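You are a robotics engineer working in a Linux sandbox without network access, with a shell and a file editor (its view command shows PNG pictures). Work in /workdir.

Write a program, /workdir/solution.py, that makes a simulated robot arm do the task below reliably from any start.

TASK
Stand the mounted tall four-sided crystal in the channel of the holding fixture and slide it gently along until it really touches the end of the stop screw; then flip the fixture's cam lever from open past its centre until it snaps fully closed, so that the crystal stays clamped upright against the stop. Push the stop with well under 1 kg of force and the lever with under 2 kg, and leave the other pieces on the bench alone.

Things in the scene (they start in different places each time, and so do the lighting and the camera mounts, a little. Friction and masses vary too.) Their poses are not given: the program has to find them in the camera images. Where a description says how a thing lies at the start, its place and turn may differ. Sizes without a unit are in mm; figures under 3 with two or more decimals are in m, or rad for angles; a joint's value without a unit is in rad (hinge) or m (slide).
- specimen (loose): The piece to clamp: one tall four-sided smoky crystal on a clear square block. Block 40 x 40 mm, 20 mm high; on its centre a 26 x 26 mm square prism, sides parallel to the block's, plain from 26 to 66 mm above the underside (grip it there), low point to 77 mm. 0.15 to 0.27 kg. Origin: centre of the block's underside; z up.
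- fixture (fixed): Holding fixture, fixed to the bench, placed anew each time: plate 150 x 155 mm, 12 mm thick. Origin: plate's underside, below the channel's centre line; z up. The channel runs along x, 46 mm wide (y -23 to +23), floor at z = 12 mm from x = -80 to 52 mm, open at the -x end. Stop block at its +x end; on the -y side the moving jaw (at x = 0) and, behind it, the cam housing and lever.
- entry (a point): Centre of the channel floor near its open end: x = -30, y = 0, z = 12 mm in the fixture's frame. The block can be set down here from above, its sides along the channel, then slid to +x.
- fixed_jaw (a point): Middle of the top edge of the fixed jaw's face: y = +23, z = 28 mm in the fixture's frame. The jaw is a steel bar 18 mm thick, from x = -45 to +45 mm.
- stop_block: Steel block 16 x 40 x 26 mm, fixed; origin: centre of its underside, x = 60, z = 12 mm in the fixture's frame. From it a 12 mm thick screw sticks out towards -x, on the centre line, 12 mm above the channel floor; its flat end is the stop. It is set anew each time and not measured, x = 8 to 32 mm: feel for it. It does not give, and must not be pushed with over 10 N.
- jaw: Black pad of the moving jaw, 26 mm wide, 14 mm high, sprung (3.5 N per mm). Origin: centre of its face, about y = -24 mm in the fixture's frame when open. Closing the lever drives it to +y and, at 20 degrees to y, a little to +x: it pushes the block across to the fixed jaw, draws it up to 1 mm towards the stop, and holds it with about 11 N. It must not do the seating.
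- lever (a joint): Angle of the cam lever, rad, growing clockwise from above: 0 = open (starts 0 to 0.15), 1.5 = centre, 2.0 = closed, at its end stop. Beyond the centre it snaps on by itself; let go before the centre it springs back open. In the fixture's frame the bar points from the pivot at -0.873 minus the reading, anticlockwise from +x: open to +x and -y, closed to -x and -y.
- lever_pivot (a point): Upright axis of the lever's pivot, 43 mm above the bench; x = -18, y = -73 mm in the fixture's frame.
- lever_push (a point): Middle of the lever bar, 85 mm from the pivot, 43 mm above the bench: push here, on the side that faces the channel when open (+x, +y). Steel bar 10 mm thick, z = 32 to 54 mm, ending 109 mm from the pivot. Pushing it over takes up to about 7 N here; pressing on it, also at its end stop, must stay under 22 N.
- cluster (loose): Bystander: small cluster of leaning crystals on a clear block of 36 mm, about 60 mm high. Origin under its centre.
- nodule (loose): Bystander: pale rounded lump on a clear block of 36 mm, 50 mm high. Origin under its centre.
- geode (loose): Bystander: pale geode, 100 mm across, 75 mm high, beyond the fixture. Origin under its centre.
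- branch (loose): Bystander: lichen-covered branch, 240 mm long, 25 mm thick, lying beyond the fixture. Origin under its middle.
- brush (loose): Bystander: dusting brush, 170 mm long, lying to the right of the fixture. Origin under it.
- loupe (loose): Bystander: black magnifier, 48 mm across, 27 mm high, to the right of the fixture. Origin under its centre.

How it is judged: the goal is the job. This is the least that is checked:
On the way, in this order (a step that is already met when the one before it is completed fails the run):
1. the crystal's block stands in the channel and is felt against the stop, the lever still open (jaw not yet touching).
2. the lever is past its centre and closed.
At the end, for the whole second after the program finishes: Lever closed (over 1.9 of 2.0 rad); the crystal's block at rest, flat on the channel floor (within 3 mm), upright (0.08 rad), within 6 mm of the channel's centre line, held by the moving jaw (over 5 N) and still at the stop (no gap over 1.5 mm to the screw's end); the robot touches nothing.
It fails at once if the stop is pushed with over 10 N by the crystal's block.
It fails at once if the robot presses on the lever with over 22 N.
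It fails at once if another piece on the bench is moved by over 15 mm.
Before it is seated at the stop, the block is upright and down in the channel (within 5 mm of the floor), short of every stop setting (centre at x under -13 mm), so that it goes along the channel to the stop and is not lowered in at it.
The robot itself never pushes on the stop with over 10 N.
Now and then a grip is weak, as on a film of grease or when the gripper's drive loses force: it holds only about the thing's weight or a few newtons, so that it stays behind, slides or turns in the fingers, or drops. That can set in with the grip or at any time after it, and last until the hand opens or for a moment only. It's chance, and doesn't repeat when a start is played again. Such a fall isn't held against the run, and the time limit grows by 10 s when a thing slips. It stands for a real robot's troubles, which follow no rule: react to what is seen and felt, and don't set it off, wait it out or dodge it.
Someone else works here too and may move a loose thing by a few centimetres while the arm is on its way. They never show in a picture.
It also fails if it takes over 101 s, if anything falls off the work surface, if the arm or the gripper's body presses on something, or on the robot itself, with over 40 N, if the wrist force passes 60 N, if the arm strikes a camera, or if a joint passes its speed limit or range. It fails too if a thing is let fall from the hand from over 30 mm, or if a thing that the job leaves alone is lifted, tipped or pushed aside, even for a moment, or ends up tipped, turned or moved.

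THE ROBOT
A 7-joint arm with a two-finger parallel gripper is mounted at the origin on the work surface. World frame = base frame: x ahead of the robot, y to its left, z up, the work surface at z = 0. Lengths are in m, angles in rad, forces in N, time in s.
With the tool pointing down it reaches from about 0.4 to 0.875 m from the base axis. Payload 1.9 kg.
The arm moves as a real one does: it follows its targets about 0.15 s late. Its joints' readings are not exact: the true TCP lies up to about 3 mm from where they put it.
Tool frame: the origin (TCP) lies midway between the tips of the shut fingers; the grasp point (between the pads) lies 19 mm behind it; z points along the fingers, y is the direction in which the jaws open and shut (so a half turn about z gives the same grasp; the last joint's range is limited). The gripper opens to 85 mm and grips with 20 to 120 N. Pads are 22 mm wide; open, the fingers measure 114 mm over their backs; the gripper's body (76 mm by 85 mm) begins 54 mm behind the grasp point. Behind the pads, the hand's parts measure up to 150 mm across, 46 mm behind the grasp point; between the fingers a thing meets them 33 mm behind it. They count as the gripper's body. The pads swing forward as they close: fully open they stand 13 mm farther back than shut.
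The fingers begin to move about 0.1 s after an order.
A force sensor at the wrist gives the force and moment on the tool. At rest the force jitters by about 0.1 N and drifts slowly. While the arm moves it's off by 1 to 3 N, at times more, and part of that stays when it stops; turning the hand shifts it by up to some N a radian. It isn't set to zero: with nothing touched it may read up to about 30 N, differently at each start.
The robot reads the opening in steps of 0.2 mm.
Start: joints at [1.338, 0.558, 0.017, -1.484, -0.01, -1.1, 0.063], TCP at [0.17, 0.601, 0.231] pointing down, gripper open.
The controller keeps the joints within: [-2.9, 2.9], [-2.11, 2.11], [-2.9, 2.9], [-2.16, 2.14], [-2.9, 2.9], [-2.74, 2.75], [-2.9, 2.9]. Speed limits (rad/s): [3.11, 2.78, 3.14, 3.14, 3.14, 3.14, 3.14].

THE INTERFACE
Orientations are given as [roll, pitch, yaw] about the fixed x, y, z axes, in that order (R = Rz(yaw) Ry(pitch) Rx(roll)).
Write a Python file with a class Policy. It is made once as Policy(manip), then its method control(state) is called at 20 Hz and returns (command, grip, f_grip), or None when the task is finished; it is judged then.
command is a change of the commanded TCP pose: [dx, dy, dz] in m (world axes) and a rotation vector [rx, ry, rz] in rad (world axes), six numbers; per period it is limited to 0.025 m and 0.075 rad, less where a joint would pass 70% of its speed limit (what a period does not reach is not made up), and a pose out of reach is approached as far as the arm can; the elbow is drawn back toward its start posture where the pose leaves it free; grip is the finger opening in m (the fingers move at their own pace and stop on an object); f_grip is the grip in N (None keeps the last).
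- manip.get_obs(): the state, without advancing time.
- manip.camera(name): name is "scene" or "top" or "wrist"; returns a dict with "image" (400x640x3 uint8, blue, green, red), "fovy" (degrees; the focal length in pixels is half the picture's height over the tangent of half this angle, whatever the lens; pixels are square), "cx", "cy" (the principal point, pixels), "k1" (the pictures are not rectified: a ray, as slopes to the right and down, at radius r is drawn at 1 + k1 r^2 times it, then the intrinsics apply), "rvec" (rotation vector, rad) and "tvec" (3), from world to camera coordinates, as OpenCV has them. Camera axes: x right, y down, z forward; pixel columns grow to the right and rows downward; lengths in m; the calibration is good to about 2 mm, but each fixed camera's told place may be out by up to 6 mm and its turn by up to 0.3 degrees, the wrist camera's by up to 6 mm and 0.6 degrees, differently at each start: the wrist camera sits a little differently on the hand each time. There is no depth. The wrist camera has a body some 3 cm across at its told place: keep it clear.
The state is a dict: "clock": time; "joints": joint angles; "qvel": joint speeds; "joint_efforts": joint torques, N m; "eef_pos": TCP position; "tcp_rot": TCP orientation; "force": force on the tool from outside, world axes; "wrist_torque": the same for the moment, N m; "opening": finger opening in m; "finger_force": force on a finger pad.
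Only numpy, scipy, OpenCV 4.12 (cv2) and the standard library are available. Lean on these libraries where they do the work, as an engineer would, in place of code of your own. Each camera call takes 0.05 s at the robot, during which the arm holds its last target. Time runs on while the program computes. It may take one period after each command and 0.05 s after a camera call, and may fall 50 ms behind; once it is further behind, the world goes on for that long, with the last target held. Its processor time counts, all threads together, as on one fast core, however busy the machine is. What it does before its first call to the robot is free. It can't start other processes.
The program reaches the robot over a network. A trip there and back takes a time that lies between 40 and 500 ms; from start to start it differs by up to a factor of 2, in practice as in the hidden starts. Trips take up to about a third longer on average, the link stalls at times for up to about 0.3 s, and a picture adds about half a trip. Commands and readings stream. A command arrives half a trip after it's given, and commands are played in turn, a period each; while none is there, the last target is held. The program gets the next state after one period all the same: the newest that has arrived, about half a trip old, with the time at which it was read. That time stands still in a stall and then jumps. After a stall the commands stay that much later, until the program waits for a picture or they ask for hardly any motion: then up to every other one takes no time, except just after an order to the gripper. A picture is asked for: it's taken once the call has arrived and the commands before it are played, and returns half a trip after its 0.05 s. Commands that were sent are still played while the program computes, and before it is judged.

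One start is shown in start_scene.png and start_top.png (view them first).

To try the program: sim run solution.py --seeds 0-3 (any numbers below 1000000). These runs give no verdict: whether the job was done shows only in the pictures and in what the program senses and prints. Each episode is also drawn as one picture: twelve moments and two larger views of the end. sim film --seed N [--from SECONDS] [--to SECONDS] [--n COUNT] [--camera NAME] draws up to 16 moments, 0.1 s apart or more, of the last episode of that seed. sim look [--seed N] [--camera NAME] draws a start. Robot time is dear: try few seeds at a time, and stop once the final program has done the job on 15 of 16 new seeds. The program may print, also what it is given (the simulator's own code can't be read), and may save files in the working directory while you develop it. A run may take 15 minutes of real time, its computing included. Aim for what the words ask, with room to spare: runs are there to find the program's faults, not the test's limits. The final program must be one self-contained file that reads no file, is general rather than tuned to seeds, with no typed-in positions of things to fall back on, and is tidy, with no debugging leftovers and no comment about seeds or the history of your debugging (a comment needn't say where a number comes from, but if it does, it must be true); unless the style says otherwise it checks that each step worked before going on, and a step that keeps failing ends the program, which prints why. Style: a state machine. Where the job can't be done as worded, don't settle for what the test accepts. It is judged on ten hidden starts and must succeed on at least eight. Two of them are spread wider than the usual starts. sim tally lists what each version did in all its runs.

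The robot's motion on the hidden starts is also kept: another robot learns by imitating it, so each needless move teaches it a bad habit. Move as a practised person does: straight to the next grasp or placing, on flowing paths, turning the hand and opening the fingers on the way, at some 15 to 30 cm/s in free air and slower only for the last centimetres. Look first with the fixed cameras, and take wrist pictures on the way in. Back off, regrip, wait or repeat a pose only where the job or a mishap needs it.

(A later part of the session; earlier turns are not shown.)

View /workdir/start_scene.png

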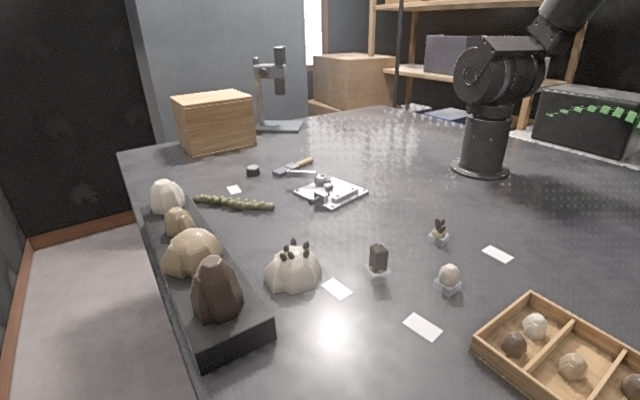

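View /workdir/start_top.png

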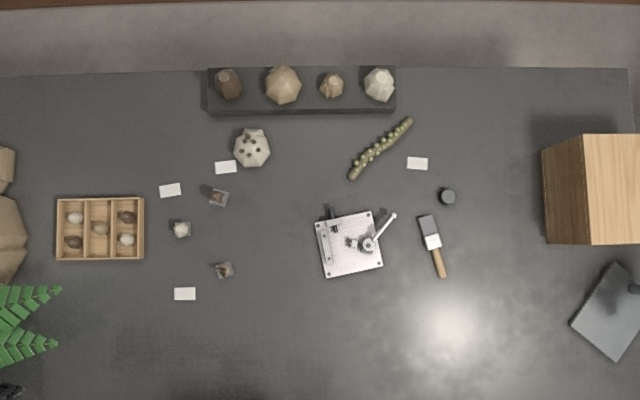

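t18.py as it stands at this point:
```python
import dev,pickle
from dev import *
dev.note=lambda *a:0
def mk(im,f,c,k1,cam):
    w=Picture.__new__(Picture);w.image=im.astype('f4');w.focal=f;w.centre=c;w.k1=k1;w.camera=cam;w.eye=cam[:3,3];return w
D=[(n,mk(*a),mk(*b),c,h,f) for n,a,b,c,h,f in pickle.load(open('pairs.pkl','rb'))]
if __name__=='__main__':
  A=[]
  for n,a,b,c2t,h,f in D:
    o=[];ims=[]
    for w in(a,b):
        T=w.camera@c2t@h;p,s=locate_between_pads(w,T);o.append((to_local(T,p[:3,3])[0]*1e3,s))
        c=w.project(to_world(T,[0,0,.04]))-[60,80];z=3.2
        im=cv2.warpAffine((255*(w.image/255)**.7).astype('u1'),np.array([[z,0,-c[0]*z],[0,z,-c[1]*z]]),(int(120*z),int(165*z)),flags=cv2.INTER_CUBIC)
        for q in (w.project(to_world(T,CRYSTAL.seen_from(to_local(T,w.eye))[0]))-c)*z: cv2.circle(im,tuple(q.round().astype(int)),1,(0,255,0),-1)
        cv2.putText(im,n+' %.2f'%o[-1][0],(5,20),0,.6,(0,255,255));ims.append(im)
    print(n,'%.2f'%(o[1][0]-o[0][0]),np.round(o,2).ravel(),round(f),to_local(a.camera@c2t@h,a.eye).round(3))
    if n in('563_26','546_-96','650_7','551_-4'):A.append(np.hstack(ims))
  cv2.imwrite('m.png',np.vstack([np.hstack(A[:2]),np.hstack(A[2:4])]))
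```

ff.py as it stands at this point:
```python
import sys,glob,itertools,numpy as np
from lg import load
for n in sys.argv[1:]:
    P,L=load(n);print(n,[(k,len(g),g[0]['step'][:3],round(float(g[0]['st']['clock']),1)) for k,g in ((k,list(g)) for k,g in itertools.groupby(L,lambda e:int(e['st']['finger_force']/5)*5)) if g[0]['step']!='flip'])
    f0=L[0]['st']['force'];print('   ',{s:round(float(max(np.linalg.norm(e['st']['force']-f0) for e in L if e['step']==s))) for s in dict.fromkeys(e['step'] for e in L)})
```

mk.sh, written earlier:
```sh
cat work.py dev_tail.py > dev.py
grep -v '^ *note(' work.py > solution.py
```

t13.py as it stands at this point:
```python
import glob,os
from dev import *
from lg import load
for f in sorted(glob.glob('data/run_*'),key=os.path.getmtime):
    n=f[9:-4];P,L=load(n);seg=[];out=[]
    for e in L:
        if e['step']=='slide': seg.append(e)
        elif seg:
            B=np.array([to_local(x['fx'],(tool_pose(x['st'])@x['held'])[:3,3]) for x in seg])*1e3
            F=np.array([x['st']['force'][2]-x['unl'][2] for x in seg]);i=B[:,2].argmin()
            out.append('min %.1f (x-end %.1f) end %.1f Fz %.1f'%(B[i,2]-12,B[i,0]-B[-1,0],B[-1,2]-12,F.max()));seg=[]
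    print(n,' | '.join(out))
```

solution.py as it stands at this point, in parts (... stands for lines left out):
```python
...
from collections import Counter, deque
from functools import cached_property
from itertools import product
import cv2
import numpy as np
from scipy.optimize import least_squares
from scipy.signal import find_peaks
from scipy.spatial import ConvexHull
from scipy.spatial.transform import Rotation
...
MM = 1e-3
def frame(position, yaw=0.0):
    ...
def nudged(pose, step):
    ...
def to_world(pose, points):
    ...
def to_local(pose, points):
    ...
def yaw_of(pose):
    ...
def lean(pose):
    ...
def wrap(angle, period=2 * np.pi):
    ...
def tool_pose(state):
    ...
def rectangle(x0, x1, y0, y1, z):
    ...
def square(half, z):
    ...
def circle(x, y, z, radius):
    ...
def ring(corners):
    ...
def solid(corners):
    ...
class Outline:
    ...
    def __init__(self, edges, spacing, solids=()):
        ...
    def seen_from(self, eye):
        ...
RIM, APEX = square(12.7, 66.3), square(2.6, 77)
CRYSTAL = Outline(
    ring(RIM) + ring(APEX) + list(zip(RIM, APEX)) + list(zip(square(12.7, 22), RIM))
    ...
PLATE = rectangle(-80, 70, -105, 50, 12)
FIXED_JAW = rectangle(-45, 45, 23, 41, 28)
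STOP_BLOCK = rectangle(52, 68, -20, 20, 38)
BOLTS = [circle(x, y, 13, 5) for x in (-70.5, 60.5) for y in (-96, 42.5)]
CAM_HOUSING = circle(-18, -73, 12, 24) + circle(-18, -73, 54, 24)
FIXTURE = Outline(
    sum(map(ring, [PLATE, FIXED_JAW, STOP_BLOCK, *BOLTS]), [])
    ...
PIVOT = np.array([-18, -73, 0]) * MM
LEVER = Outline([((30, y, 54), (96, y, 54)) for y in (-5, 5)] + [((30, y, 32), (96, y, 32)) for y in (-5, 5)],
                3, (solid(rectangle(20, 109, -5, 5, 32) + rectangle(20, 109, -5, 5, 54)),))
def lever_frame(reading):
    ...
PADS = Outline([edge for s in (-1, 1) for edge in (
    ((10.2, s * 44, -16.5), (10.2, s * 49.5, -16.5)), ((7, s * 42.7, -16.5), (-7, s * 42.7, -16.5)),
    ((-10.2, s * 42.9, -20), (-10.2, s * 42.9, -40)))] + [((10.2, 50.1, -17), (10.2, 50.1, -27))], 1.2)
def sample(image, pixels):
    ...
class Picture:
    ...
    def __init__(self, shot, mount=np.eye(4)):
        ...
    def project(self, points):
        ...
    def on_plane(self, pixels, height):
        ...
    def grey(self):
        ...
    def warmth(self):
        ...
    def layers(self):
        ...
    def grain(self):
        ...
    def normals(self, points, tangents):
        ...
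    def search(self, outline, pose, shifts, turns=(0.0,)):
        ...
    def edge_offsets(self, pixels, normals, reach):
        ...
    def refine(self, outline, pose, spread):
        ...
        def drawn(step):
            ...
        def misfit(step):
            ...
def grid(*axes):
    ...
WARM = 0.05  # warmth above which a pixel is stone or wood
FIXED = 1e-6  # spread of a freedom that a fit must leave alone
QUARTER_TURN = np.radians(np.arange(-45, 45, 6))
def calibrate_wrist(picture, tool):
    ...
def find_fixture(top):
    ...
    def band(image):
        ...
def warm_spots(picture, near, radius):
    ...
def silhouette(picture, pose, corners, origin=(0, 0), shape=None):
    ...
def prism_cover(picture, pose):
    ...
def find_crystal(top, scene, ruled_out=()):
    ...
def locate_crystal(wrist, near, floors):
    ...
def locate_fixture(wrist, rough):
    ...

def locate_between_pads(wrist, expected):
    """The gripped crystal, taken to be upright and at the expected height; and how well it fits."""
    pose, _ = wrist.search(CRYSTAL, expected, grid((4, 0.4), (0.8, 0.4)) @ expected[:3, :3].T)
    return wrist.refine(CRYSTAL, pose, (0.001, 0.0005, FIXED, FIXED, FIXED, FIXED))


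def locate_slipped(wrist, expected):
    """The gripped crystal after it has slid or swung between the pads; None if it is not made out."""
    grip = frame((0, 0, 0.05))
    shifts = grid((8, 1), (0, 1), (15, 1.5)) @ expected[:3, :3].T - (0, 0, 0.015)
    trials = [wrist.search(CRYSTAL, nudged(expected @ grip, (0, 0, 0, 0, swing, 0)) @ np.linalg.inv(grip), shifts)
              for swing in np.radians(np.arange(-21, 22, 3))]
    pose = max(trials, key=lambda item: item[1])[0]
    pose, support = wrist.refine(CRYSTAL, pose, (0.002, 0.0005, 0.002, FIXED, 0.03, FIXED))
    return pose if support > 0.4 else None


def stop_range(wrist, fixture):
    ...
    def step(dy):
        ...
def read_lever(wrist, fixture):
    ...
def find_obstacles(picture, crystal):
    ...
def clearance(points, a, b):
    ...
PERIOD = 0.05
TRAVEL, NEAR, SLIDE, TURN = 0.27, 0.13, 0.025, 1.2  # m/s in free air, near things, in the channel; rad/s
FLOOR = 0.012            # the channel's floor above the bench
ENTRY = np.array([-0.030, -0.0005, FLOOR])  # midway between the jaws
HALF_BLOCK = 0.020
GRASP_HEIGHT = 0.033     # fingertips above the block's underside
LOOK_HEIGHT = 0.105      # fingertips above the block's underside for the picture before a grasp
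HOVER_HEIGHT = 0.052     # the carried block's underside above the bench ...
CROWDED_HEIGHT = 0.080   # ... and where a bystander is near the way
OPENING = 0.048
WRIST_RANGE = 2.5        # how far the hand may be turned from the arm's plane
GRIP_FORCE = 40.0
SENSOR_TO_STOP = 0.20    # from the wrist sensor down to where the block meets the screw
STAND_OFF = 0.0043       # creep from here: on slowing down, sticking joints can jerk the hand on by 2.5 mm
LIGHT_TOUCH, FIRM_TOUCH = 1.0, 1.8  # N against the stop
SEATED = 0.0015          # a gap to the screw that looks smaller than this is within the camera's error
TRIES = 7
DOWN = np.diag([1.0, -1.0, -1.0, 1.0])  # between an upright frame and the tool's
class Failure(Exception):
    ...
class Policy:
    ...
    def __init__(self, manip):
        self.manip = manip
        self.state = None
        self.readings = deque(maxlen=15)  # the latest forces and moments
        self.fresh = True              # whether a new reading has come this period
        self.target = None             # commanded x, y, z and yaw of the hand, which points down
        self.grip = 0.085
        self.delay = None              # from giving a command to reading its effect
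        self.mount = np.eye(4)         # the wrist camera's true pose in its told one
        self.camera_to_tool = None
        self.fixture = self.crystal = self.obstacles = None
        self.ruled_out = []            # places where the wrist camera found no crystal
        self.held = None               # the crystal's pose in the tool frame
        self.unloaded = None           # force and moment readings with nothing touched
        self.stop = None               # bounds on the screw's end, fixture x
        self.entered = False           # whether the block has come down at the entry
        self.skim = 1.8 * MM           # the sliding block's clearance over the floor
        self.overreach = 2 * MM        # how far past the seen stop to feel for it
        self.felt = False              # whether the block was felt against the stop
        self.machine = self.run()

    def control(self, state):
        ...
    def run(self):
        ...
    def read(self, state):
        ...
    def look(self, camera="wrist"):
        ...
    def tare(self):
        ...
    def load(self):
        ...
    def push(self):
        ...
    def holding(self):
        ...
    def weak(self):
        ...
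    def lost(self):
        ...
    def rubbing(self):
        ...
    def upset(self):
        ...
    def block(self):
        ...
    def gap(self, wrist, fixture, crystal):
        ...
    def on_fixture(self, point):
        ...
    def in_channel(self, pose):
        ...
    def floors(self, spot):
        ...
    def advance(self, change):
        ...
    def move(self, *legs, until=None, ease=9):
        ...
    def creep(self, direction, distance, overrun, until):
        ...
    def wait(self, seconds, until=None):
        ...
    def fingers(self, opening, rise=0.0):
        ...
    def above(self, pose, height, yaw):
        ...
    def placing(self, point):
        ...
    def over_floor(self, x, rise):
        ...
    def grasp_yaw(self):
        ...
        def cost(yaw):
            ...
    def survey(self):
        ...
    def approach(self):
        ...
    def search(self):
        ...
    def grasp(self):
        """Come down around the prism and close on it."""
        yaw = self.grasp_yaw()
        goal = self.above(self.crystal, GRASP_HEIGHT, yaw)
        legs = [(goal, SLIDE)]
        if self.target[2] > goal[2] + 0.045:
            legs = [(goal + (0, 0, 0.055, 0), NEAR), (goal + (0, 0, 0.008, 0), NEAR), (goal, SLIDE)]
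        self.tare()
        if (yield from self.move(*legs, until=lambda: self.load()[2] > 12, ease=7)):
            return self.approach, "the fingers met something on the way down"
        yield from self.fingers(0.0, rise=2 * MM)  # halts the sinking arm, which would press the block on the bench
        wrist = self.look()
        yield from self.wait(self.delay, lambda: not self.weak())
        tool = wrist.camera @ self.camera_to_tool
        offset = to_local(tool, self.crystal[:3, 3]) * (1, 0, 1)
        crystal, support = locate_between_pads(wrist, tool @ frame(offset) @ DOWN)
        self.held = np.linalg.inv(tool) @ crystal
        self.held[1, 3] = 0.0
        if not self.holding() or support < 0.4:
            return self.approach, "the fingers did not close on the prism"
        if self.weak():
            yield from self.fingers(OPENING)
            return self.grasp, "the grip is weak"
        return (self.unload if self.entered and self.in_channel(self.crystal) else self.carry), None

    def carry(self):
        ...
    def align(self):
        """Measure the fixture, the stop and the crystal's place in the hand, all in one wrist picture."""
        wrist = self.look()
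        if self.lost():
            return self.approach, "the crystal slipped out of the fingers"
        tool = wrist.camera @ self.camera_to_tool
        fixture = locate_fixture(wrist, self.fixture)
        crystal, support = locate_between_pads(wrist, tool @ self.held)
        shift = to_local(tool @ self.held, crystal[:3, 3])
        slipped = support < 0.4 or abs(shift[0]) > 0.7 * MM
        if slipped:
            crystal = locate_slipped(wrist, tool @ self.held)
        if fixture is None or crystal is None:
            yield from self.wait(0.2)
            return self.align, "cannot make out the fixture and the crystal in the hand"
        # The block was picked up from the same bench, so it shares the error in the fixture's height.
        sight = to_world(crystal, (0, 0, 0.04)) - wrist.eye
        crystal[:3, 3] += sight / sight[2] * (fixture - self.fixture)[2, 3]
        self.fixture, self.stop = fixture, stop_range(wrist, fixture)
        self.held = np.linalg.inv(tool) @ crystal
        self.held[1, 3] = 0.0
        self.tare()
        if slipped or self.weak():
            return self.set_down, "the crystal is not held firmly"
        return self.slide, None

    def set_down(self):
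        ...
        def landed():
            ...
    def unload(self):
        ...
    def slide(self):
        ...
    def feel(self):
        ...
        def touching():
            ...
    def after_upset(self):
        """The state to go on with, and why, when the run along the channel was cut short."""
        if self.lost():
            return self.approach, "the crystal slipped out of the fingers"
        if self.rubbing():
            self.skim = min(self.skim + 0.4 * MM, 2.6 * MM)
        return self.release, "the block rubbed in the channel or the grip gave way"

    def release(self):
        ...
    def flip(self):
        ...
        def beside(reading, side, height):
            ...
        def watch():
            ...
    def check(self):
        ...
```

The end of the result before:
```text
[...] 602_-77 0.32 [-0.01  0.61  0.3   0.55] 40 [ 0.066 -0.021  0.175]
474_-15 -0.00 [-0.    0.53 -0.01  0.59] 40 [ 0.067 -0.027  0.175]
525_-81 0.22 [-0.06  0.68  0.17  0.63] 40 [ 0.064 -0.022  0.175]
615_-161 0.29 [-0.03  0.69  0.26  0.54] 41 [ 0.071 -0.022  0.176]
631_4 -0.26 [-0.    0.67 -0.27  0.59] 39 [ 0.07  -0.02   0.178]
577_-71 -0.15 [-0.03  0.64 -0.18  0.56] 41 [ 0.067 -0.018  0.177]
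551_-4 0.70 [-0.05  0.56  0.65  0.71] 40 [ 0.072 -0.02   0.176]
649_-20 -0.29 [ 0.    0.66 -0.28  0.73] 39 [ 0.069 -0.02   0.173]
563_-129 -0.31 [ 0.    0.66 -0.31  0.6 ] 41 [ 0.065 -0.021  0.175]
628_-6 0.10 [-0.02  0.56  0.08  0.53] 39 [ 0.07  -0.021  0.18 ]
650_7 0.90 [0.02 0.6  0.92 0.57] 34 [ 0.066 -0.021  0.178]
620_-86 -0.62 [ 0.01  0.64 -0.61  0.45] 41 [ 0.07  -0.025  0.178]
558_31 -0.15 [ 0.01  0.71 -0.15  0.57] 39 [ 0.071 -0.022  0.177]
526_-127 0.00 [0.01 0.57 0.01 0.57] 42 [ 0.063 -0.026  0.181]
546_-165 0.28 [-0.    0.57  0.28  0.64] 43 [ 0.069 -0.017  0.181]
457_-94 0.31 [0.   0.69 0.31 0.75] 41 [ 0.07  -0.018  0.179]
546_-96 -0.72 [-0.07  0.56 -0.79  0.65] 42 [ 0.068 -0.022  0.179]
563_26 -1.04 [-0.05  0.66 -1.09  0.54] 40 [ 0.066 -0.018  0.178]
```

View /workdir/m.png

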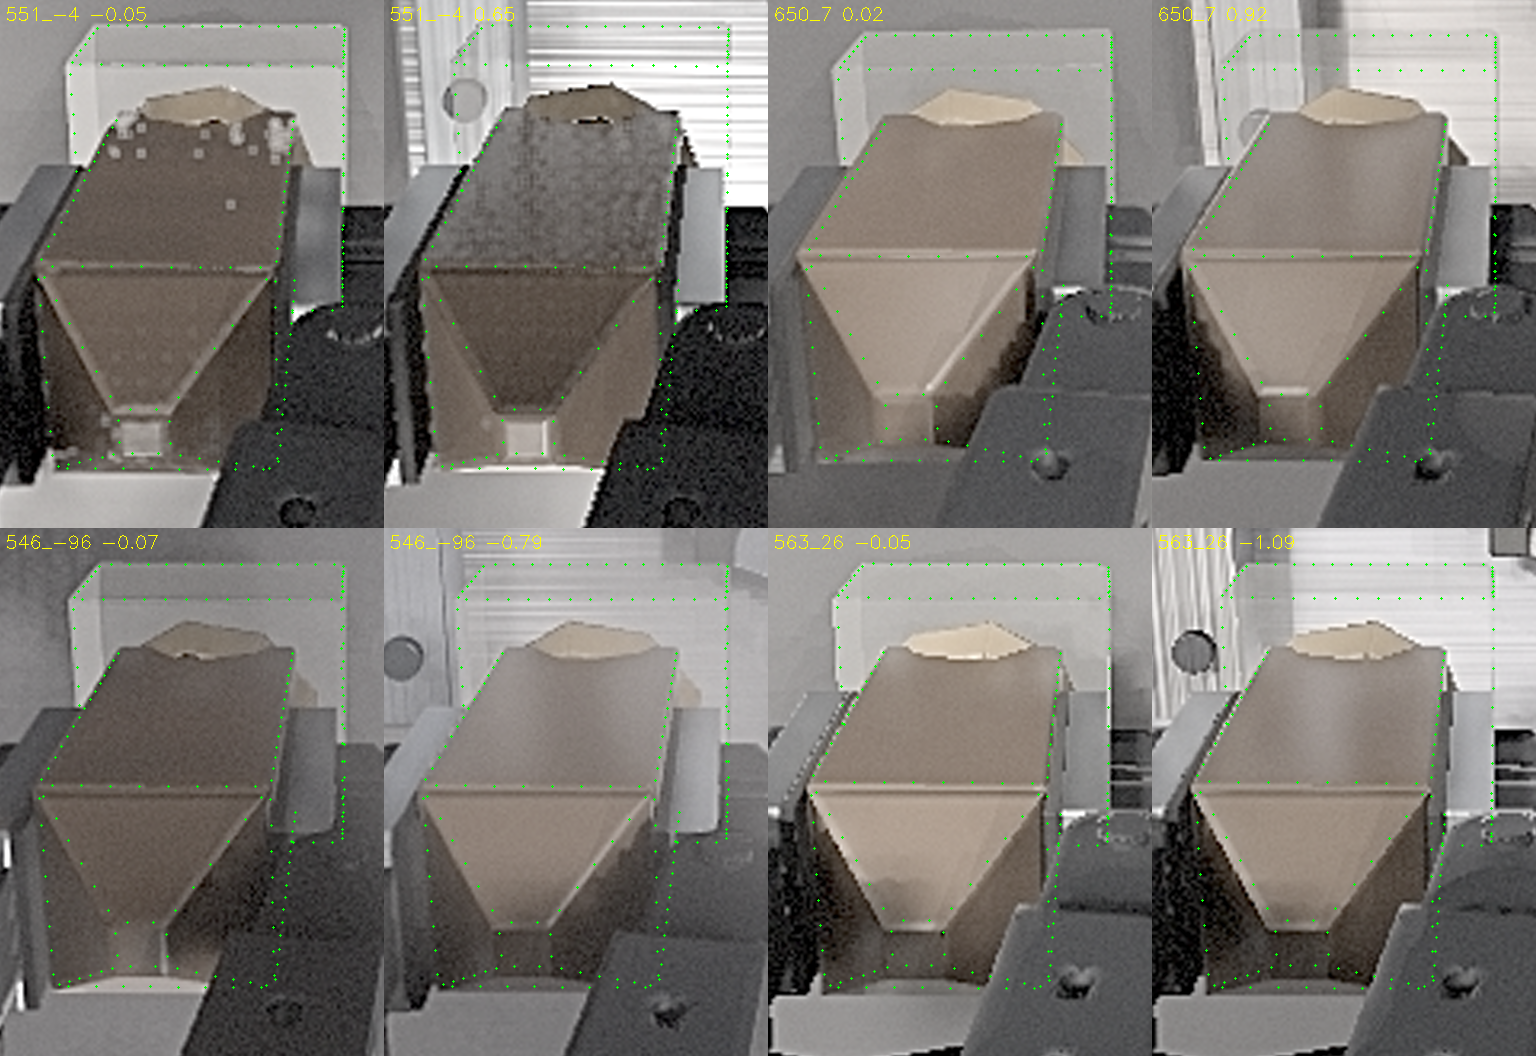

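```bash
cd /workdir; cat > t19.py <<'E'
from t18 import *
import time
def drift(before, after, crystal):
    mask = silhouette(before, crystal, rectangle(12, 14, -9, 9, 22) + rectangle(12, 14, -10, 10, 66) + rectangle(-5,-5,-3,3,77))
    rows, columns = np.nonzero(mask)
    pixels = np.c_[columns, rows]
    shifts = np.arange(-10, 10.1, 0.25)
    old = before.grain[mask]
    new = sample(after.grain, pixels + shifts[:, None, None] * (0, 1))
    match = (new * old).sum((1, 2)) / np.sqrt((new ** 2).sum((1, 2)) * (old ** 2).sum())
    return shifts[match.argmax()], match.max()
for n,a,b,c2t,h,f in D:
    T=a.camera@c2t@h;a.grain,b.grain;t=time.process_time();r=drift(a,b,T);t=time.process_time()-t
    print(n,np.round(r,2),round(f),round(t,3),(a.project(to_world(T,[.013,0,.065]))-a.project(to_world(T,[.013,0,.066]))).round(2))
E
python3 t19.py
```

```text
538_-135 [0.5 0.7] 49 0.014 [ 0.43 -1.3 ]
472_52 [-3.75  0.68] 37 0.009 [ 0.57 -1.33]
522_-8 [0.25 0.9 ] 34 0.009 [ 0.51 -1.33]
461_-58 [0.25 0.8 ] 34 0.008 [ 0.45 -1.17]
542_22 [-0.5   0.74] 59 0.007 [ 0.52 -1.34]
605_-97 [0.25 0.55] 59 0.007 [ 0.44 -1.14]
586_100 [0.5  0.78] 59 0.007 [ 0.41 -1.01]
489_-57 [-0.5   0.72] 41 0.009 [ 0.43 -1.3 ]
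495_-3 [0.25 0.86] 39 0.008 [ 0.47 -1.37]
504_-127 [0.25 0.75] 39 0.008 [ 0.52 -1.26]
520_-1 [-0.5   0.71] 41 0.009 [ 0.41 -1.31]
602_-77 [-0.25  0.66] 40 0.01 [ 0.51 -1.3 ]
474_-15 [0.25 0.89] 40 0.008 [ 0.63 -1.32]
525_-81 [0.5  0.73] 40 0.008 [ 0.53 -1.28]
615_-161 [-0.25  0.83] 41 0.008 [ 0.51 -1.38]
631_4 [-0.25  0.85] 39 0.007 [ 0.44 -1.33]
577_-71 [-0.25  0.79] 41 0.008 [ 0.42 -1.31]
551_-4 [0.25 0.67] 40 0.008 [ 0.47 -1.4 ]
649_-20 [0.5  0.64] 39 0.007 [ 0.49 -1.4 ]
563_-129 [0.5  0.73] 41 0.008 [ 0.5  -1.29]
628_-6 [0.   0.91] 39 0.007 [ 0.44 -1.27]
650_7 [0.25 0.78] 34 0.008 [ 0.48 -1.26]
620_-86 [0.25 0.72] 41 0.008 [ 0.56 -1.33]
558_31 [0.5  0.73] 39 0.008 [ 0.5  -1.35]
526_-127 [0.25 0.75] 42 0.007 [ 0.57 -1.14]
546_-165 [0.25 0.76] 43 0.008 [ 0.38 -1.24]
457_-94 [-0.25  0.66] 41 0.008 [ 0.4 -1.3]
546_-96 [0.25 0.79] 42 0.008 [ 0.49 -1.27]
563_26 [0.25 0.82] 40 0.008 [ 0.41 -1.24]
```

```bash
cd /workdir; python3 - <<'E'
s=open('work.py').read()
s=s.replace('''def locate_slipped(''','''def has_slipped(before, after, crystal):
    """Whether the gripped crystal, at the given pose in the first wrist picture, appears shifted in the second."""
    front = rectangle(12, 14, -9, 9, 22) + rectangle(12, 14, -10, 10, 66) + rectangle(-5, -4, -3, 3, 77)
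    rows, columns = np.nonzero(silhouette(before, crystal, front))
    shifts = np.arange(-10, 10.1, 0.25)  # pixels; sliding by 1 mm makes about 1.3
    old = before.grain[rows, columns]
    new = sample(after.grain, np.c_[columns, rows] + shifts[:, None, None] * (0, 1))
    match = (new * old).sum((1, 2)) / np.sqrt((new ** 2).sum((1, 2)) * (old ** 2).sum())
    note("drift", shifts[match.argmax()], match.max())
    return match.max() < 0.4 or abs(shifts[match.argmax()]) > 1.1


def locate_slipped(''')
s=s.replace('''    note("slipped", to_local(expected, pose[:3, 3]) * 1e3, np.degrees(lean(pose)), support)
    return pose if support > 0.4 else None''','''    note("slipped", to_local(expected, pose[:3, 3]) * 1e3, np.degrees(lean(pose)), support)
    return frame((0, 0, -2 * MM)) @ pose if support > 0.4 else None  # this fit tends to put it high''')
a=s.index("        crystal, support = locate_between_pads(wrist, tool @ self.held)");b=s.index("        if fixture is None or crystal is None:")
s=s[:a]+'''        slipped = has_slipped(self.gripped, wrist, self.gripped.camera @ self.camera_to_tool @ self.held)
        crystal = locate_slipped(wrist, tool @ self.held) if slipped else tool @ self.held
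'''+s[b:]
s=s.replace('''"""Measure the fixture, the stop and the crystal's place in the hand, all in one wrist picture."""''','''"""Measure the fixture and the stop, and see that the crystal has kept its place in the hand."""''')
s=s.replace('''        self.held = np.linalg.inv(tool) @ crystal
        self.held[1, 3] = 0.0
        note("grip"''','''        self.gripped, self.held = wrist, np.linalg.inv(tool) @ crystal
        self.held[1, 3] = 0.0
        note("grip"''')
s=s.replace('''        self.held = None  ''','''        self.gripped = None            # the wrist picture taken on gripping
        self.held = None  ''')
s=s.replace('''        self.held = np.linalg.inv(tool) @ crystal
        self.held[1, 3] = 0.0
        self.tare()
        if slipped or self.weak():
            return self.set_down, "the crystal is not held firmly"
''','''        self.held = np.linalg.inv(tool) @ crystal
        self.held[1, 3] = 0.0
        self.tare()
        if slipped or self.weak():
            return self.set_down, "the crystal has shifted in the fingers" if slipped else "the grip is weak"
''')
s=s.replace('''        if self.rubbing():
            self.skim = min(self.skim + 0.4 * MM, 2.6 * MM)
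        return self.release, "the block rubbed in the channel or the grip gave way"
''','''        if self.weak():
            return self.release, "the grip gave way"
        self.skim = min(self.skim + 0.4 * MM * self.rubbing(), 2.6 * MM)
        return self.release, "the block rubbed in the channel"
''')
open('work.py','w').write(s)
E
sh mk.sh; awk 'length>120{print FILENAME": "FNR": "length}' solution.py; for s in 302-303 109; do sim run dev.py --seeds $s | grep -v -E "STATE|\. fixture|carry \[|lever [12]\.|sighted|candidate|drawn"; done; python3 ff.py $(ls -t data | head -3 | sed 's/run_//;s/.pkl//'); sed -i "s/e\['step'\]=='slide'/e['step'] in('slide','feel')/" t13.py; python3 t13.py | tail -6
```

```text
seed 302: ran (24.42 s, 0.6 s of it while the program computed)
  peaks (forces smoothed over 0.04 s; joint_speed as a share of its limit): {'wrist_N': 18.62, 'joint_speed': 0.19}; upsets: ['specimen was moved 35 mm at 3.3 s']
  printed:
      . delay 0.522
      . file 607_-101
      . moved [-40.221  19.672   0.   ] -1.419
      . grip 0.026 40.212 [-0.048  0.    33.533] [-0.125  0.    33.533] 0.688
      . drift 0.5 0.733
      . stop [12.3] 0.243
      . stop felt True [-8.827 -0.294 13.508] 1.993 0.062 [-1.415  0.143 -0.164  0.05   0.397  0.01 ] 39.4
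      . stop [11.7] 0.322
      . released [-8.68  -0.421 12.   ] 1.24 0.589 -0.22
      . stop [12.1 13.4] 0.185
      . final [-7.667  3.5   12.   ] -0.833 0.803
    Done: the crystal is clamped against the stop.
      . PEAK push 5.2 floor 3.1 lever 9.8
seed 303: ran (27.44 s, 0.55 s of it while the program computed)
  peaks (forces smoothed over 0.04 s; joint_speed as a share of its limit): {'wrist_N': 14.81, 'joint_speed': 0.15}
  printed:
      . delay 0.605
      . file 563_26
      . moved [-2.812  2.572  0.   ] -2.206
      . grip 0.026 40.924 [ 0.263 -0.    32.557] [-1.198  0.    32.557] 0.68
      . drift 0.25 0.819
      . stop [16.7] 0.581
      . stop felt True [-3.974 -0.431 13.427] 2.592 -0.137 [-1.887 -0.184 -0.946 -0.064  0.516  0.012] 39.434
      . stop [16.2] 0.643
      . released [-5.279 -0.464 12.   ] 0.352 0.586 0.879
      . stop [16.8] 0.481
      . final [-3.656  3.481 12.   ] -0.144 0.796
    Done: the crystal is clamped against the stop.
      . PEAK push 4.6 floor 1.8 lever 10.7
2 run
seed 109: ran (25.09 s, 0.53 s of it while the program computed)
  peaks (forces smoothed over 0.04 s; joint_speed as a share of its limit): {'wrist_N': 18.44, 'joint_speed': 0.14}
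  printed:
      . delay 0.466
      . file 566_-103
      . moved [-0.117 12.721  0.   ] 3.757
      . grip 0.026 41.364 [-0.451  0.    33.383] [-1.308  0.    33.383] 0.566
      . drift -0.5 0.657
      . stop [10.4] 0.704
      . stop felt True [-10.25   -0.336  12.876] 2.197 -0.089 [-1.814 -0.022  1.371  0.129  0.421 -0.018] 39.398
      . stop [10.1] 0.569
      . released [-10.352  -0.166  12.   ] -0.479 0.589 -0.148
      . stop [11.3] 0.3
      . final [-9.55   3.499 12.   ] 0.25 0.836
    Done: the crystal is clamped against the stop.
      . PEAK push 5.4 floor 3.7 lever 10.8
1 run
566_-103 [(0, 87, 'app', 0.0), (40, 8, 'car', 6.8), (35, 200, 'car', 7.2), (5, 1, 'rel', 17.8), (0, 95, 'rel', 17.8)]
    {'approach': 3, 'grasp': 2, 'carry': 19, 'slide': 2, 'feel': 2, 'release': 6, 'flip': 11, 'check': 1, '': 0}
563_26 [(0, 83, 'app', 0.0), (40, 10, 'car', 7.5), (35, 219, 'car', 8.1), (0, 91, 'rel', 19.8)]
    {'approach': 3, 'grasp': 2, 'carry': 11, 'slide': 2, 'feel': 4, 'release': 6, 'flip': 10, 'check': 2, '': 1}
607_-101 [(0, 81, 'app', 0.0), (40, 8, 'car', 6.7), (35, 190, 'car', 7.1), (0, 95, 'rel', 17.1)]
    {'approach': 3, 'grasp': 2, 'carry': 20, 'slide': 4, 'feel': 4, 'release': 6, 'flip': 9, 'check': 1, '': 1}
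546_-165 min 0.5 (x-end -3.7) end 1.0 Fz 0.8
457_-94 min 0.6 (x-end -4.5) end 1.1 Fz 1.2
546_-96 min 0.9 (x-end 0.0) end 0.9 Fz 0.8
607_-101 min 0.9 (x-end -2.3) end 1.5 Fz 1.8
563_26 min 1.0 (x-end -2.2) end 1.4 Fz 1.4
566_-103 min 0.7 (x-end -3.2) end 0.9 Fz 1.3
```

```bash
cd /workdir; grep -n "note\|seed\|debug" solution.py; md5sum solution.py; sim run solution.py --seeds 400-403 | grep -v drawn;  sim run solution.py --seeds 404-407 | grep -v drawn
```

```text
e1a15f2715d13a7bbabc240ed6245b07  solution.py
seed 400: ran (25.18 s, 0.5 s of it while the program computed)
  peaks (forces smoothed over 0.04 s; joint_speed as a share of its limit): {'wrist_N': 9.64, 'joint_speed': 0.18}
  printed:
    Done: the crystal is clamped against the stop.
seed 401: ran (24.46 s, 0.57 s of it while the program computed)
  peaks (forces smoothed over 0.04 s; joint_speed as a share of its limit): {'wrist_N': 9.51, 'joint_speed': 0.18}; upsets: ['specimen was moved 19 mm at 3.9 s']
  printed:
    Done: the crystal is clamped against the stop.
seed 402: ran (27.1 s, 0.42 s of it while the program computed)
  peaks (forces smoothed over 0.04 s; joint_speed as a share of its limit): {'wrist_N': 22.57, 'joint_speed': 0.21}; upsets: ['specimen was moved 20 mm at 4.6 s']
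  printed:
    Done: the crystal is clamped against the stop.
seed 403: ran (24.98 s, 0.47 s of it while the program computed)
  peaks (forces smoothed over 0.04 s; joint_speed as a share of its limit): {'wrist_N': 9.77, 'joint_speed': 0.26}; upsets: ['specimen was moved 28 mm at 3.4 s']
  printed:
    Done: the crystal is clamped against the stop.
4 run
seed 404: ran (25.44 s, 0.62 s of it while the program computed)
  peaks (forces smoothed over 0.04 s; joint_speed as a share of its limit): {'wrist_N': 20.28, 'joint_speed': 0.16}; upsets: ['specimen was moved 27 mm at 3.5 s']
  printed:
    Done: the crystal is clamped against the stop.
seed 405: ran (29.84 s, 0.56 s of it while the program computed)
  peaks (forces smoothed over 0.04 s; joint_speed as a share of its limit): {'wrist_N': 22.46, 'joint_speed': 0.16}
  printed:
    8.4 s: the grip is weak
    Done: the crystal is clamped against the stop.
seed 406: ran (22.74 s, 0.56 s of it while the program computed)
  peaks (forces smoothed over 0.04 s; joint_speed as a share of its limit): {'wrist_N': 9.43, 'joint_speed': 0.16}
  printed:
    Done: the crystal is clamped against the stop.
seed 407: ran (26.78 s, 0.68 s of it while the program computed)
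  peaks (forces smoothed over 0.04 s; joint_speed as a share of its limit): {'wrist_N': 9.38, 'joint_speed': 0.35}
  printed:
    Done: the crystal is clamped against the stop.
4 run
```

```bash
cd /workdir; sim run solution.py --seeds 408-411 | grep -v drawn;  sim run solution.py --seeds 412-415 | grep -v drawn
```

```text
seed 408: ran (22.86 s, 0.45 s of it while the program computed)
  peaks (forces smoothed over 0.04 s; joint_speed as a share of its limit): {'wrist_N': 22.57, 'joint_speed': 0.17}; upsets: ['specimen was moved 26 mm at 2.5 s']
  printed:
    Done: the crystal is clamped against the stop.
seed 409: ran (25.63 s, 0.51 s of it while the program computed)
  peaks (forces smoothed over 0.04 s; joint_speed as a share of its limit): {'wrist_N': 9.49, 'joint_speed': 0.19}
  printed:
    Done: the crystal is clamped against the stop.
seed 410: ran (22.69 s, 0.53 s of it while the program computed)
  peaks (forces smoothed over 0.04 s; joint_speed as a share of its limit): {'wrist_N': 26.7, 'joint_speed': 0.17}
  printed:
    Done: the crystal is clamped against the stop.
seed 411: ran (28.97 s, 0.66 s of it while the program computed)
  peaks (forces smoothed over 0.04 s; joint_speed as a share of its limit): {'wrist_N': 14.11, 'joint_speed': 0.16}; upsets: ['specimen was moved 29 mm at 3.6 s']
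  printed:
    7.5 s: the crystal slipped out of the fingers
    Done: the crystal is clamped against the stop.
4 run
seed 412: ran (26.34 s, 0.51 s of it while the program computed)
  peaks (forces smoothed over 0.04 s; joint_speed as a share of its limit): {'wrist_N': 24.39, 'joint_speed': 0.16}
  printed:
    Done: the crystal is clamped against the stop.
seed 413: ran (27.55 s, 0.53 s of it while the program computed)
  peaks (forces smoothed over 0.04 s; joint_speed as a share of its limit): {'wrist_N': 10.08, 'joint_speed': 0.4}; upsets: ['specimen was moved 29 mm at 4.0 s']
  printed:
    Done: the crystal is clamped against the stop.
seed 414: ran (30.66 s, 0.53 s of it while the program computed)
  peaks (forces smoothed over 0.04 s; joint_speed as a share of its limit): {'wrist_N': 15.14, 'joint_speed': 0.17}
  printed:
    13.1 s: the block rubbed in the channel
    Done: the crystal is clamped against the stop.
seed 415: ran (29.42 s, 0.59 s of it while the program computed)
  peaks (forces smoothed over 0.04 s; joint_speed as a share of its limit): {'wrist_N': 19.53, 'joint_speed': 0.15}
  printed:
    8.0 s: the crystal slipped out of the fingers
    Done: the crystal is clamped against the stop.
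4 run
```

```bash
cd /workdir; python3 - <<'E'
import cv2,glob,numpy as np
A=[]
for s in range(400,416):
    im=cv2.imread(glob.glob(f'pics/film_*_{s}.png')[0])[675:1015,0:330];im=cv2.resize(im,None,fx=1.3,fy=1.0*1.3);cv2.putText(im,str(s),(330,25),0,.8,(0,255,255),2);A.append(im)
cv2.imwrite('m.png',np.vstack([np.hstack(A[i:i+4]) for i in range(0,16,4)]))
E
sim tally | tail -45; md5sum solution.py; sed -n '/def grasp(/,$p' solution.py
```

View /workdir/m.png

```text
versions 1-11: 58 runs
version 12, dev.py: 4 runs, on seeds 6,9-11; peak wrist force 25 N, highest fall 0 mm, largest shift of a thing to be left alone 0 mm
version 13, dev.py: 6 runs, on seeds 12-17; peak wrist force 38 N, highest fall 0 mm, largest shift of a thing to be left alone 0 mm
version 14, dev.py: 2 runs, on seeds 13-14; peak wrist force 24 N, highest fall 0 mm, largest shift of a thing to be left alone 0 mm
version 15, inj1.py: 1 runs, on seeds 18; peak wrist force 19 N, highest fall 0 mm, largest shift of a thing to be left alone 0 mm
version 16, inj2.py: 1 runs, on seeds 19; peak wrist force 22 N, highest fall 32 mm, largest shift of a thing to be left alone 0 mm
version 17, dev.py: 4 runs, on seeds 20-23; peak wrist force 27 N, highest fall 0 mm, largest shift of a thing to be left alone 0 mm
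version 18, dev.py: 4 runs, on seeds 24-27; peak wrist force 28 N, highest fall 0 mm, largest shift of a thing to be left alone 0 mm
version 19, solution.py: 12 runs, on seeds 100-111; peak wrist force 23 N, highest fall 0 mm, largest shift of a thing to be left alone 0 mm
version 20, solution.py: 5 runs, on seeds 109,300-303; peak wrist force 18 N, highest fall 0 mm, largest shift of a thing to be left alone 0 mm
version 21, dev.py: 3 runs, on seeds 300-301,303; peak wrist force 17 N, highest fall 0 mm, largest shift of a thing to be left alone 0 mm
version 22, dev.py: 3 runs, on seeds 109,302-303; peak wrist force 19 N, highest fall 0 mm, largest shift of a thing to be left alone 0 mm
version 23, solution.py as it stands: 16 runs, on seeds 400-415; peak wrist force 27 N, highest fall 0 mm, largest shift of a thing to be left alone 0 mm
e1a15f2715d13a7bbabc240ed6245b07  solution.py
    def grasp(self):
        """Come down around the prism and close on it."""
        yaw = self.grasp_yaw()
        goal = self.above(self.crystal, GRASP_HEIGHT, yaw)
        legs = [(goal, SLIDE)]
        if self.target[2] > goal[2] + 0.045:
            legs = [(goal + (0, 0, 0.055, 0), NEAR), (goal + (0, 0, 0.008, 0), NEAR), (goal, SLIDE)]
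        self.tare()
        if (yield from self.move(*legs, until=lambda: self.load()[2] > 12, ease=7)):
            return self.approach, "the fingers met something on the way down"
        yield from self.fingers(0.0, rise=2 * MM)  # halts the sinking arm, which would press the block on the bench
        wrist = self.look()
        yield from self.wait(self.delay, lambda: not self.weak())
        tool = wrist.camera @ self.camera_to_tool
        offset = to_local(tool, self.crystal[:3, 3]) * (1, 0, 1)
        crystal, support = locate_between_pads(wrist, tool @ frame(offset) @ DOWN)
        self.gripped, self.held = wrist, np.linalg.inv(tool) @ crystal
        self.held[1, 3] = 0.0
        if not self.holding() or support < 0.4:
            return self.approach, "the fingers did not close on the prism"
        if self.weak():
            yield from self.fingers(OPENING)
            return self.grasp, "the grip is weak"
        return (self.unload if self.entered and self.in_channel(self.crystal) else self.carry), None

    def carry(self):
        """Lift the crystal and take it over the channel's entry."""
        goal = self.placing((*ENTRY[:2], HOVER_HEIGHT))
        lift = np.r_[self.target[:2], max(goal[2], self.target[2] + 0.045), self.target[3]]
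        if clearance(self.obstacles, lift, goal) < 0.055:
            lift[2] = max(lift[2], goal[2] + CROWDED_HEIGHT - HOVER_HEIGHT)
        over = np.r_[goal[:2], lift[2], goal[3]]
        legs = [(lift, 0.16), (over, TRAVEL)] + [(goal, NEAR)] * int(lift[2] > goal[2])
        if (yield from self.move(*legs, until=self.lost)):
            return self.approach, "the crystal slipped out of the fingers"
        return self.align, None

    def align(self):
        """Measure the fixture and the stop, and see that the crystal has kept its place in the hand."""
        wrist = self.look()
        if self.lost():
            return self.approach, "the crystal slipped out of the fingers"
        tool = wrist.camera @ self.camera_to_tool
        fixture = locate_fixture(wrist, self.fixture)
        slipped = has_slipped(self.gripped, wrist, self.gripped.camera @ self.camera_to_tool @ self.held)
        crystal = locate_slipped(wrist, tool @ self.held) if slipped else tool @ self.held
        if fixture is None or crystal is None:
            yield from self.wait(0.2)
            return self.align, "cannot make out the fixture and the crystal in the hand"
        # The block was picked up from the same bench, so it shares the error in the fixture's height.
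        sight = to_world(crystal, (0, 0, 0.04)) - wrist.eye
        crystal[:3, 3] += sight / sight[2] * (fixture - self.fixture)[2, 3]
        self.fixture, self.stop = fixture, stop_range(wrist, fixture)
        self.held = np.linalg.inv(tool) @ crystal
        self.held[1, 3] = 0.0
        self.tare()
        if slipped or self.weak():
            return self.set_down, "the crystal has shifted in the fingers" if slipped else "the grip is weak"
        return self.slide, None

    def set_down(self):
        """Feel for the channel's floor with a crystal that has shifted, so that it can be taken afresh."""
        def landed():
            self.tare()
            return self.load()[2] > 2.0 or self.lost()

        doubt = 5 * MM
        down = self.placing(ENTRY + (0, 0, HALF_BLOCK * np.sin(lean(DOWN @ self.held)) + doubt))
        over = np.r_[down[:2], self.target[2], down[3]]
        if not (yield from self.move((over, NEAR), (down, SLIDE), until=lambda: self.load()[2] > 5 or self.lost())):
            yield from self.creep(np.array([0, 0, -1]), 1.6 * doubt, 0.7 * MM, landed)
        self.entered, self.felt = True, False
        if self.lost():
            return self.approach, "the crystal slipped out of the fingers"
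        return self.release, None

    def unload(self):
        """Ease a block that was gripped in the channel off the floor: dragged under load it would jam."""
        floor = self.state["eef_pos"][2]
        for rise in (5 * MM, 7 * MM):  # the joints stick for some millimetres when they reverse
            yield from self.move((np.r_[self.target[:2], floor + rise, self.target[3]], NEAR), ease=1)
            if (yield from self.wait(self.delay + 0.5, lambda: self.state["eef_pos"][2] > floor + 1.5 * MM)):
                self.readings.clear()
                yield from self.wait(0.2)
                self.tare()
                return self.slide, None
        return self.release, "the block does not come free of the floor"

    def slide(self):
        """Lower the block between the jaws and run it along the channel, just clear of the floor, to near the stop."""
        near = self.stop[0] - HALF_BLOCK
        x, _, z = self.block()
        if z > FLOOR + 0.02:
            start = ENTRY[0]
            legs = [(self.over_floor(start, 0.024), 0.09), (self.over_floor(start, 0.009), 0.09),
                    (self.over_floor(start, 0.004), SLIDE)]
        else:
            start = min(x, near - 0.016)
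            legs = [(self.over_floor(start, 0.0045), SLIDE)]
        legs += [(self.over_floor(near - 7.5 * MM, self.skim + 0.5 * MM), min(SLIDE, (near - start) / 1.2)),
                 (self.over_floor(near - STAND_OFF, self.skim), SLIDE / 3)]
        held_up = yield from self.move(*legs, until=lambda: self.push() > 3 or self.upset(), ease=7)
        if self.block()[2] > FLOOR + 0.01 and held_up and not self.lost():
            yield from self.move((self.placing((*ENTRY[:2], HOVER_HEIGHT)), NEAR), ease=3)
            return self.align, "the block was disturbed on its way into the channel"
        self.entered, self.felt = True, False
        return self.after_upset() if held_up else (self.feel, None)

    def feel(self):
        """Creep on until the stop pushes back; a first light touch must hold or be confirmed by a firmer one."""
        def touching():
            nonlocal drag
            drag = min(drag, self.push())
            return self.push() > drag + threshold or self.upset()

        end = self.over_floor(self.stop[1] - HALF_BLOCK + self.overreach, self.skim - 1 * MM)
        along = (end - self.target)[:3] / np.linalg.norm((end - self.target)[:3])
        drag = 1.0
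        for threshold in (LIGHT_TOUCH, FIRM_TOUCH):
            touched = yield from self.creep(along, (end - self.target)[:3] @ along, 0.45 * MM, touching)
            if touched and not self.upset():
                touched = yield from self.wait(self.delay + 0.1, lambda: self.push() > drag + FIRM_TOUCH)
                self.felt = touched and not self.upset()
            if self.upset():
                return self.after_upset()
            if self.felt:
                return self.release, None
        self.overreach += 1.5 * MM
        return self.release, "the stop was not felt"

    def after_upset(self):
        """The state to go on with, and why, when the run along the channel was cut short."""
        if self.lost():
            return self.approach, "the crystal slipped out of the fingers"
        if self.weak():
            return self.release, "the grip gave way"
        self.skim = min(self.skim + 0.4 * MM * self.rubbing(), 2.6 * MM)
        return self.release, "the block rubbed in the channel"

    def release(self):
        """Let go, and see whether the block stands at the stop."""
        expected = self.fixture @ frame((*self.block()[:2], FLOOR))
        yield from self.fingers(OPENING)
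        wrist = self.look()
        pose, _ = wrist.search(CRYSTAL, expected, grid((9.6, 0.8), (4.8, 0.8)), np.radians((-6, -3, 0, 3, 6)))
        pose, support = wrist.refine(CRYSTAL, pose, (0.002, 0.002, FIXED, FIXED, FIXED, 0.05))
        gap = self.gap(wrist, self.fixture, pose)
        self.crystal = pose
        if support < 0.4 or not self.in_channel(pose):
            return self.approach, "the crystal is not standing in the channel"
        if self.felt and gap < SEATED:
            return self.flip, None
        return self.grasp, f"the block stands {gap / MM:.1f} mm short of the stop" if self.felt else None

    def flip(self):
        """Rise, drop in behind the lever with the fingers shut, sweep it past its centre and leave upwards."""
        def beside(reading, side, height):
            return np.r_[to_world(self.fixture @ lever_frame(reading), (0.083, side, height)), self.target[3]]

        def watch():
            if self.target[2] > clear[2] - 0.006:
                self.grip = 0.0
            return np.linalg.norm(self.load()[:3]) > 17

        clear = np.r_[self.target[:2], max(self.fixture[2, 3] + 0.107, self.target[2]), self.target[3]]
        legs = [(clear, 0.18), (beside(0, 0.034, 0.085), TRAVEL), (beside(0, 0.032, 0.037), NEAR)]
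        legs += [(beside(reading, 0.018, 0.037), 0.1) for reading in np.linspace(0, 1.8, 10)]
        legs += [(beside(1.78, 0.018, 0.075), 0.16), (beside(1.45, 0.018, 0.135), 0.2)]
        self.tare()
        if (yield from self.move(*legs, until=watch)):
            yield from self.move((np.r_[self.state["eef_pos"], self.target[3]], TRAVEL), (legs[-1][0], NEAR), ease=1)
            return self.check, "the lever resisted"
        return self.check, None

    def check(self):
        """See that the lever has snapped shut with the crystal still at the stop."""
        wrist = self.look()
        fixture = locate_fixture(wrist, self.fixture)
        fixture = self.fixture if fixture is None else fixture
        reading = read_lever(wrist, fixture)
        yield np.zeros(6)
        if reading is None or reading < 1.8:
            return self.flip, "the lever is not closed"
        clamped = fixture @ frame((to_local(self.fixture, self.crystal[:3, 3])[0], 0.003, FLOOR))
        pose, _ = wrist.search(CRYSTAL, clamped, grid((6, 0.75), (3, 0.75)))
        pose, support = wrist.refine(CRYSTAL, pose, (0.002, 0.002, FIXED, FIXED, FIXED, 0.05))
        gap = self.gap(wrist, fixture, pose)
        if support < 0.35 or gap > SEATED:
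            raise Failure("the lever is closed, but the crystal is not seen at the stop")
        return None, None
```

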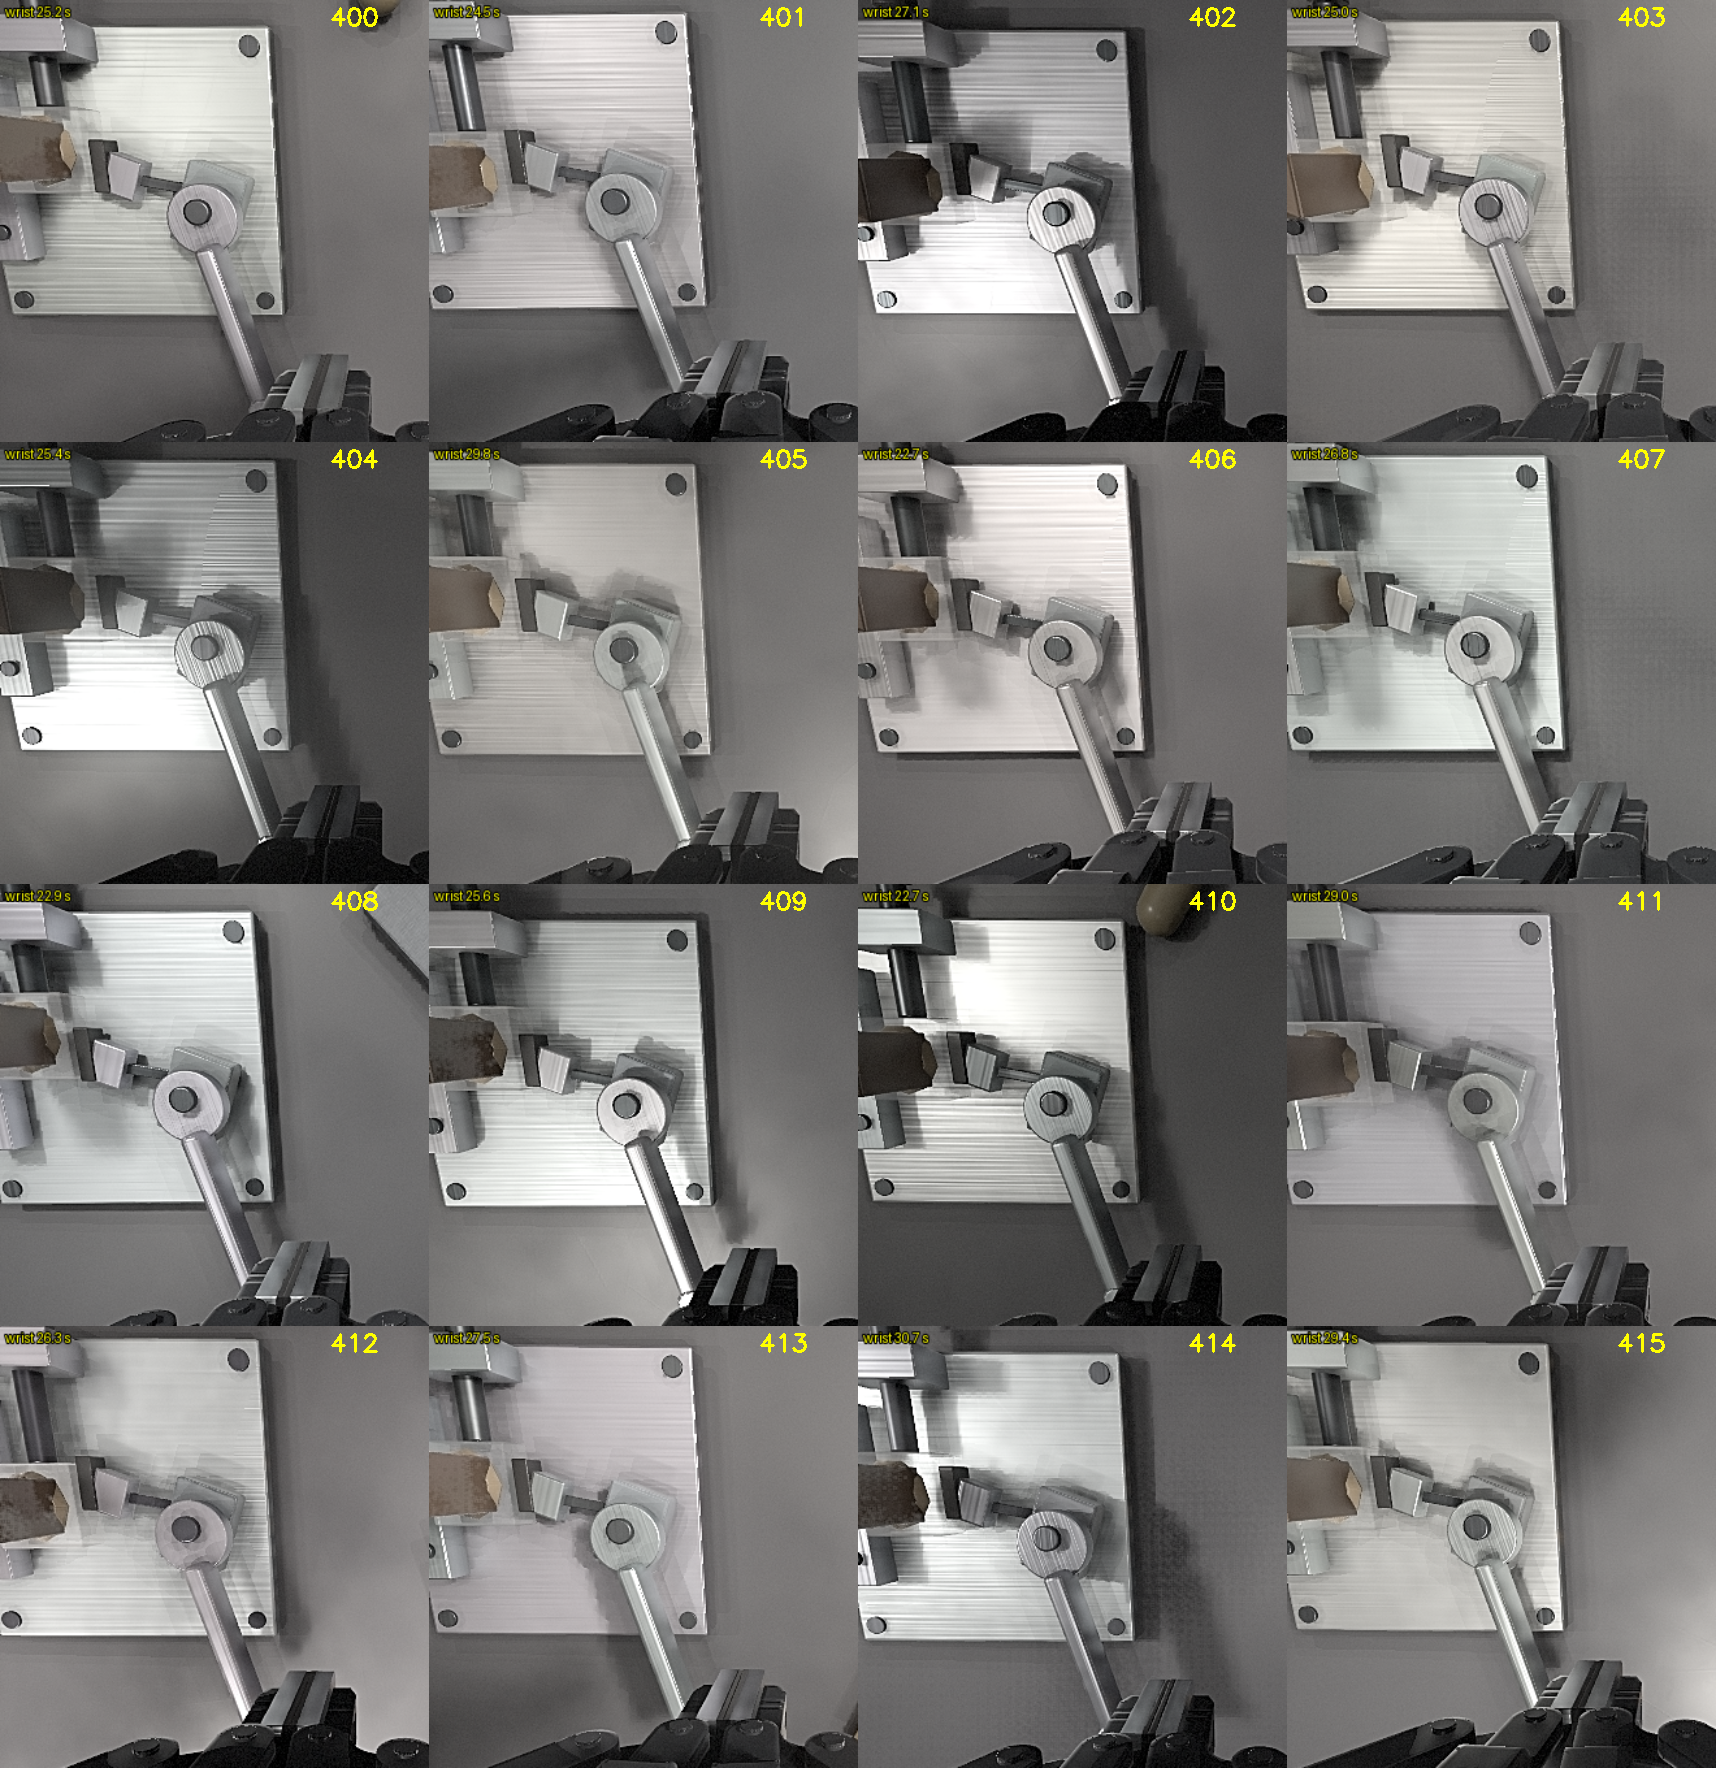

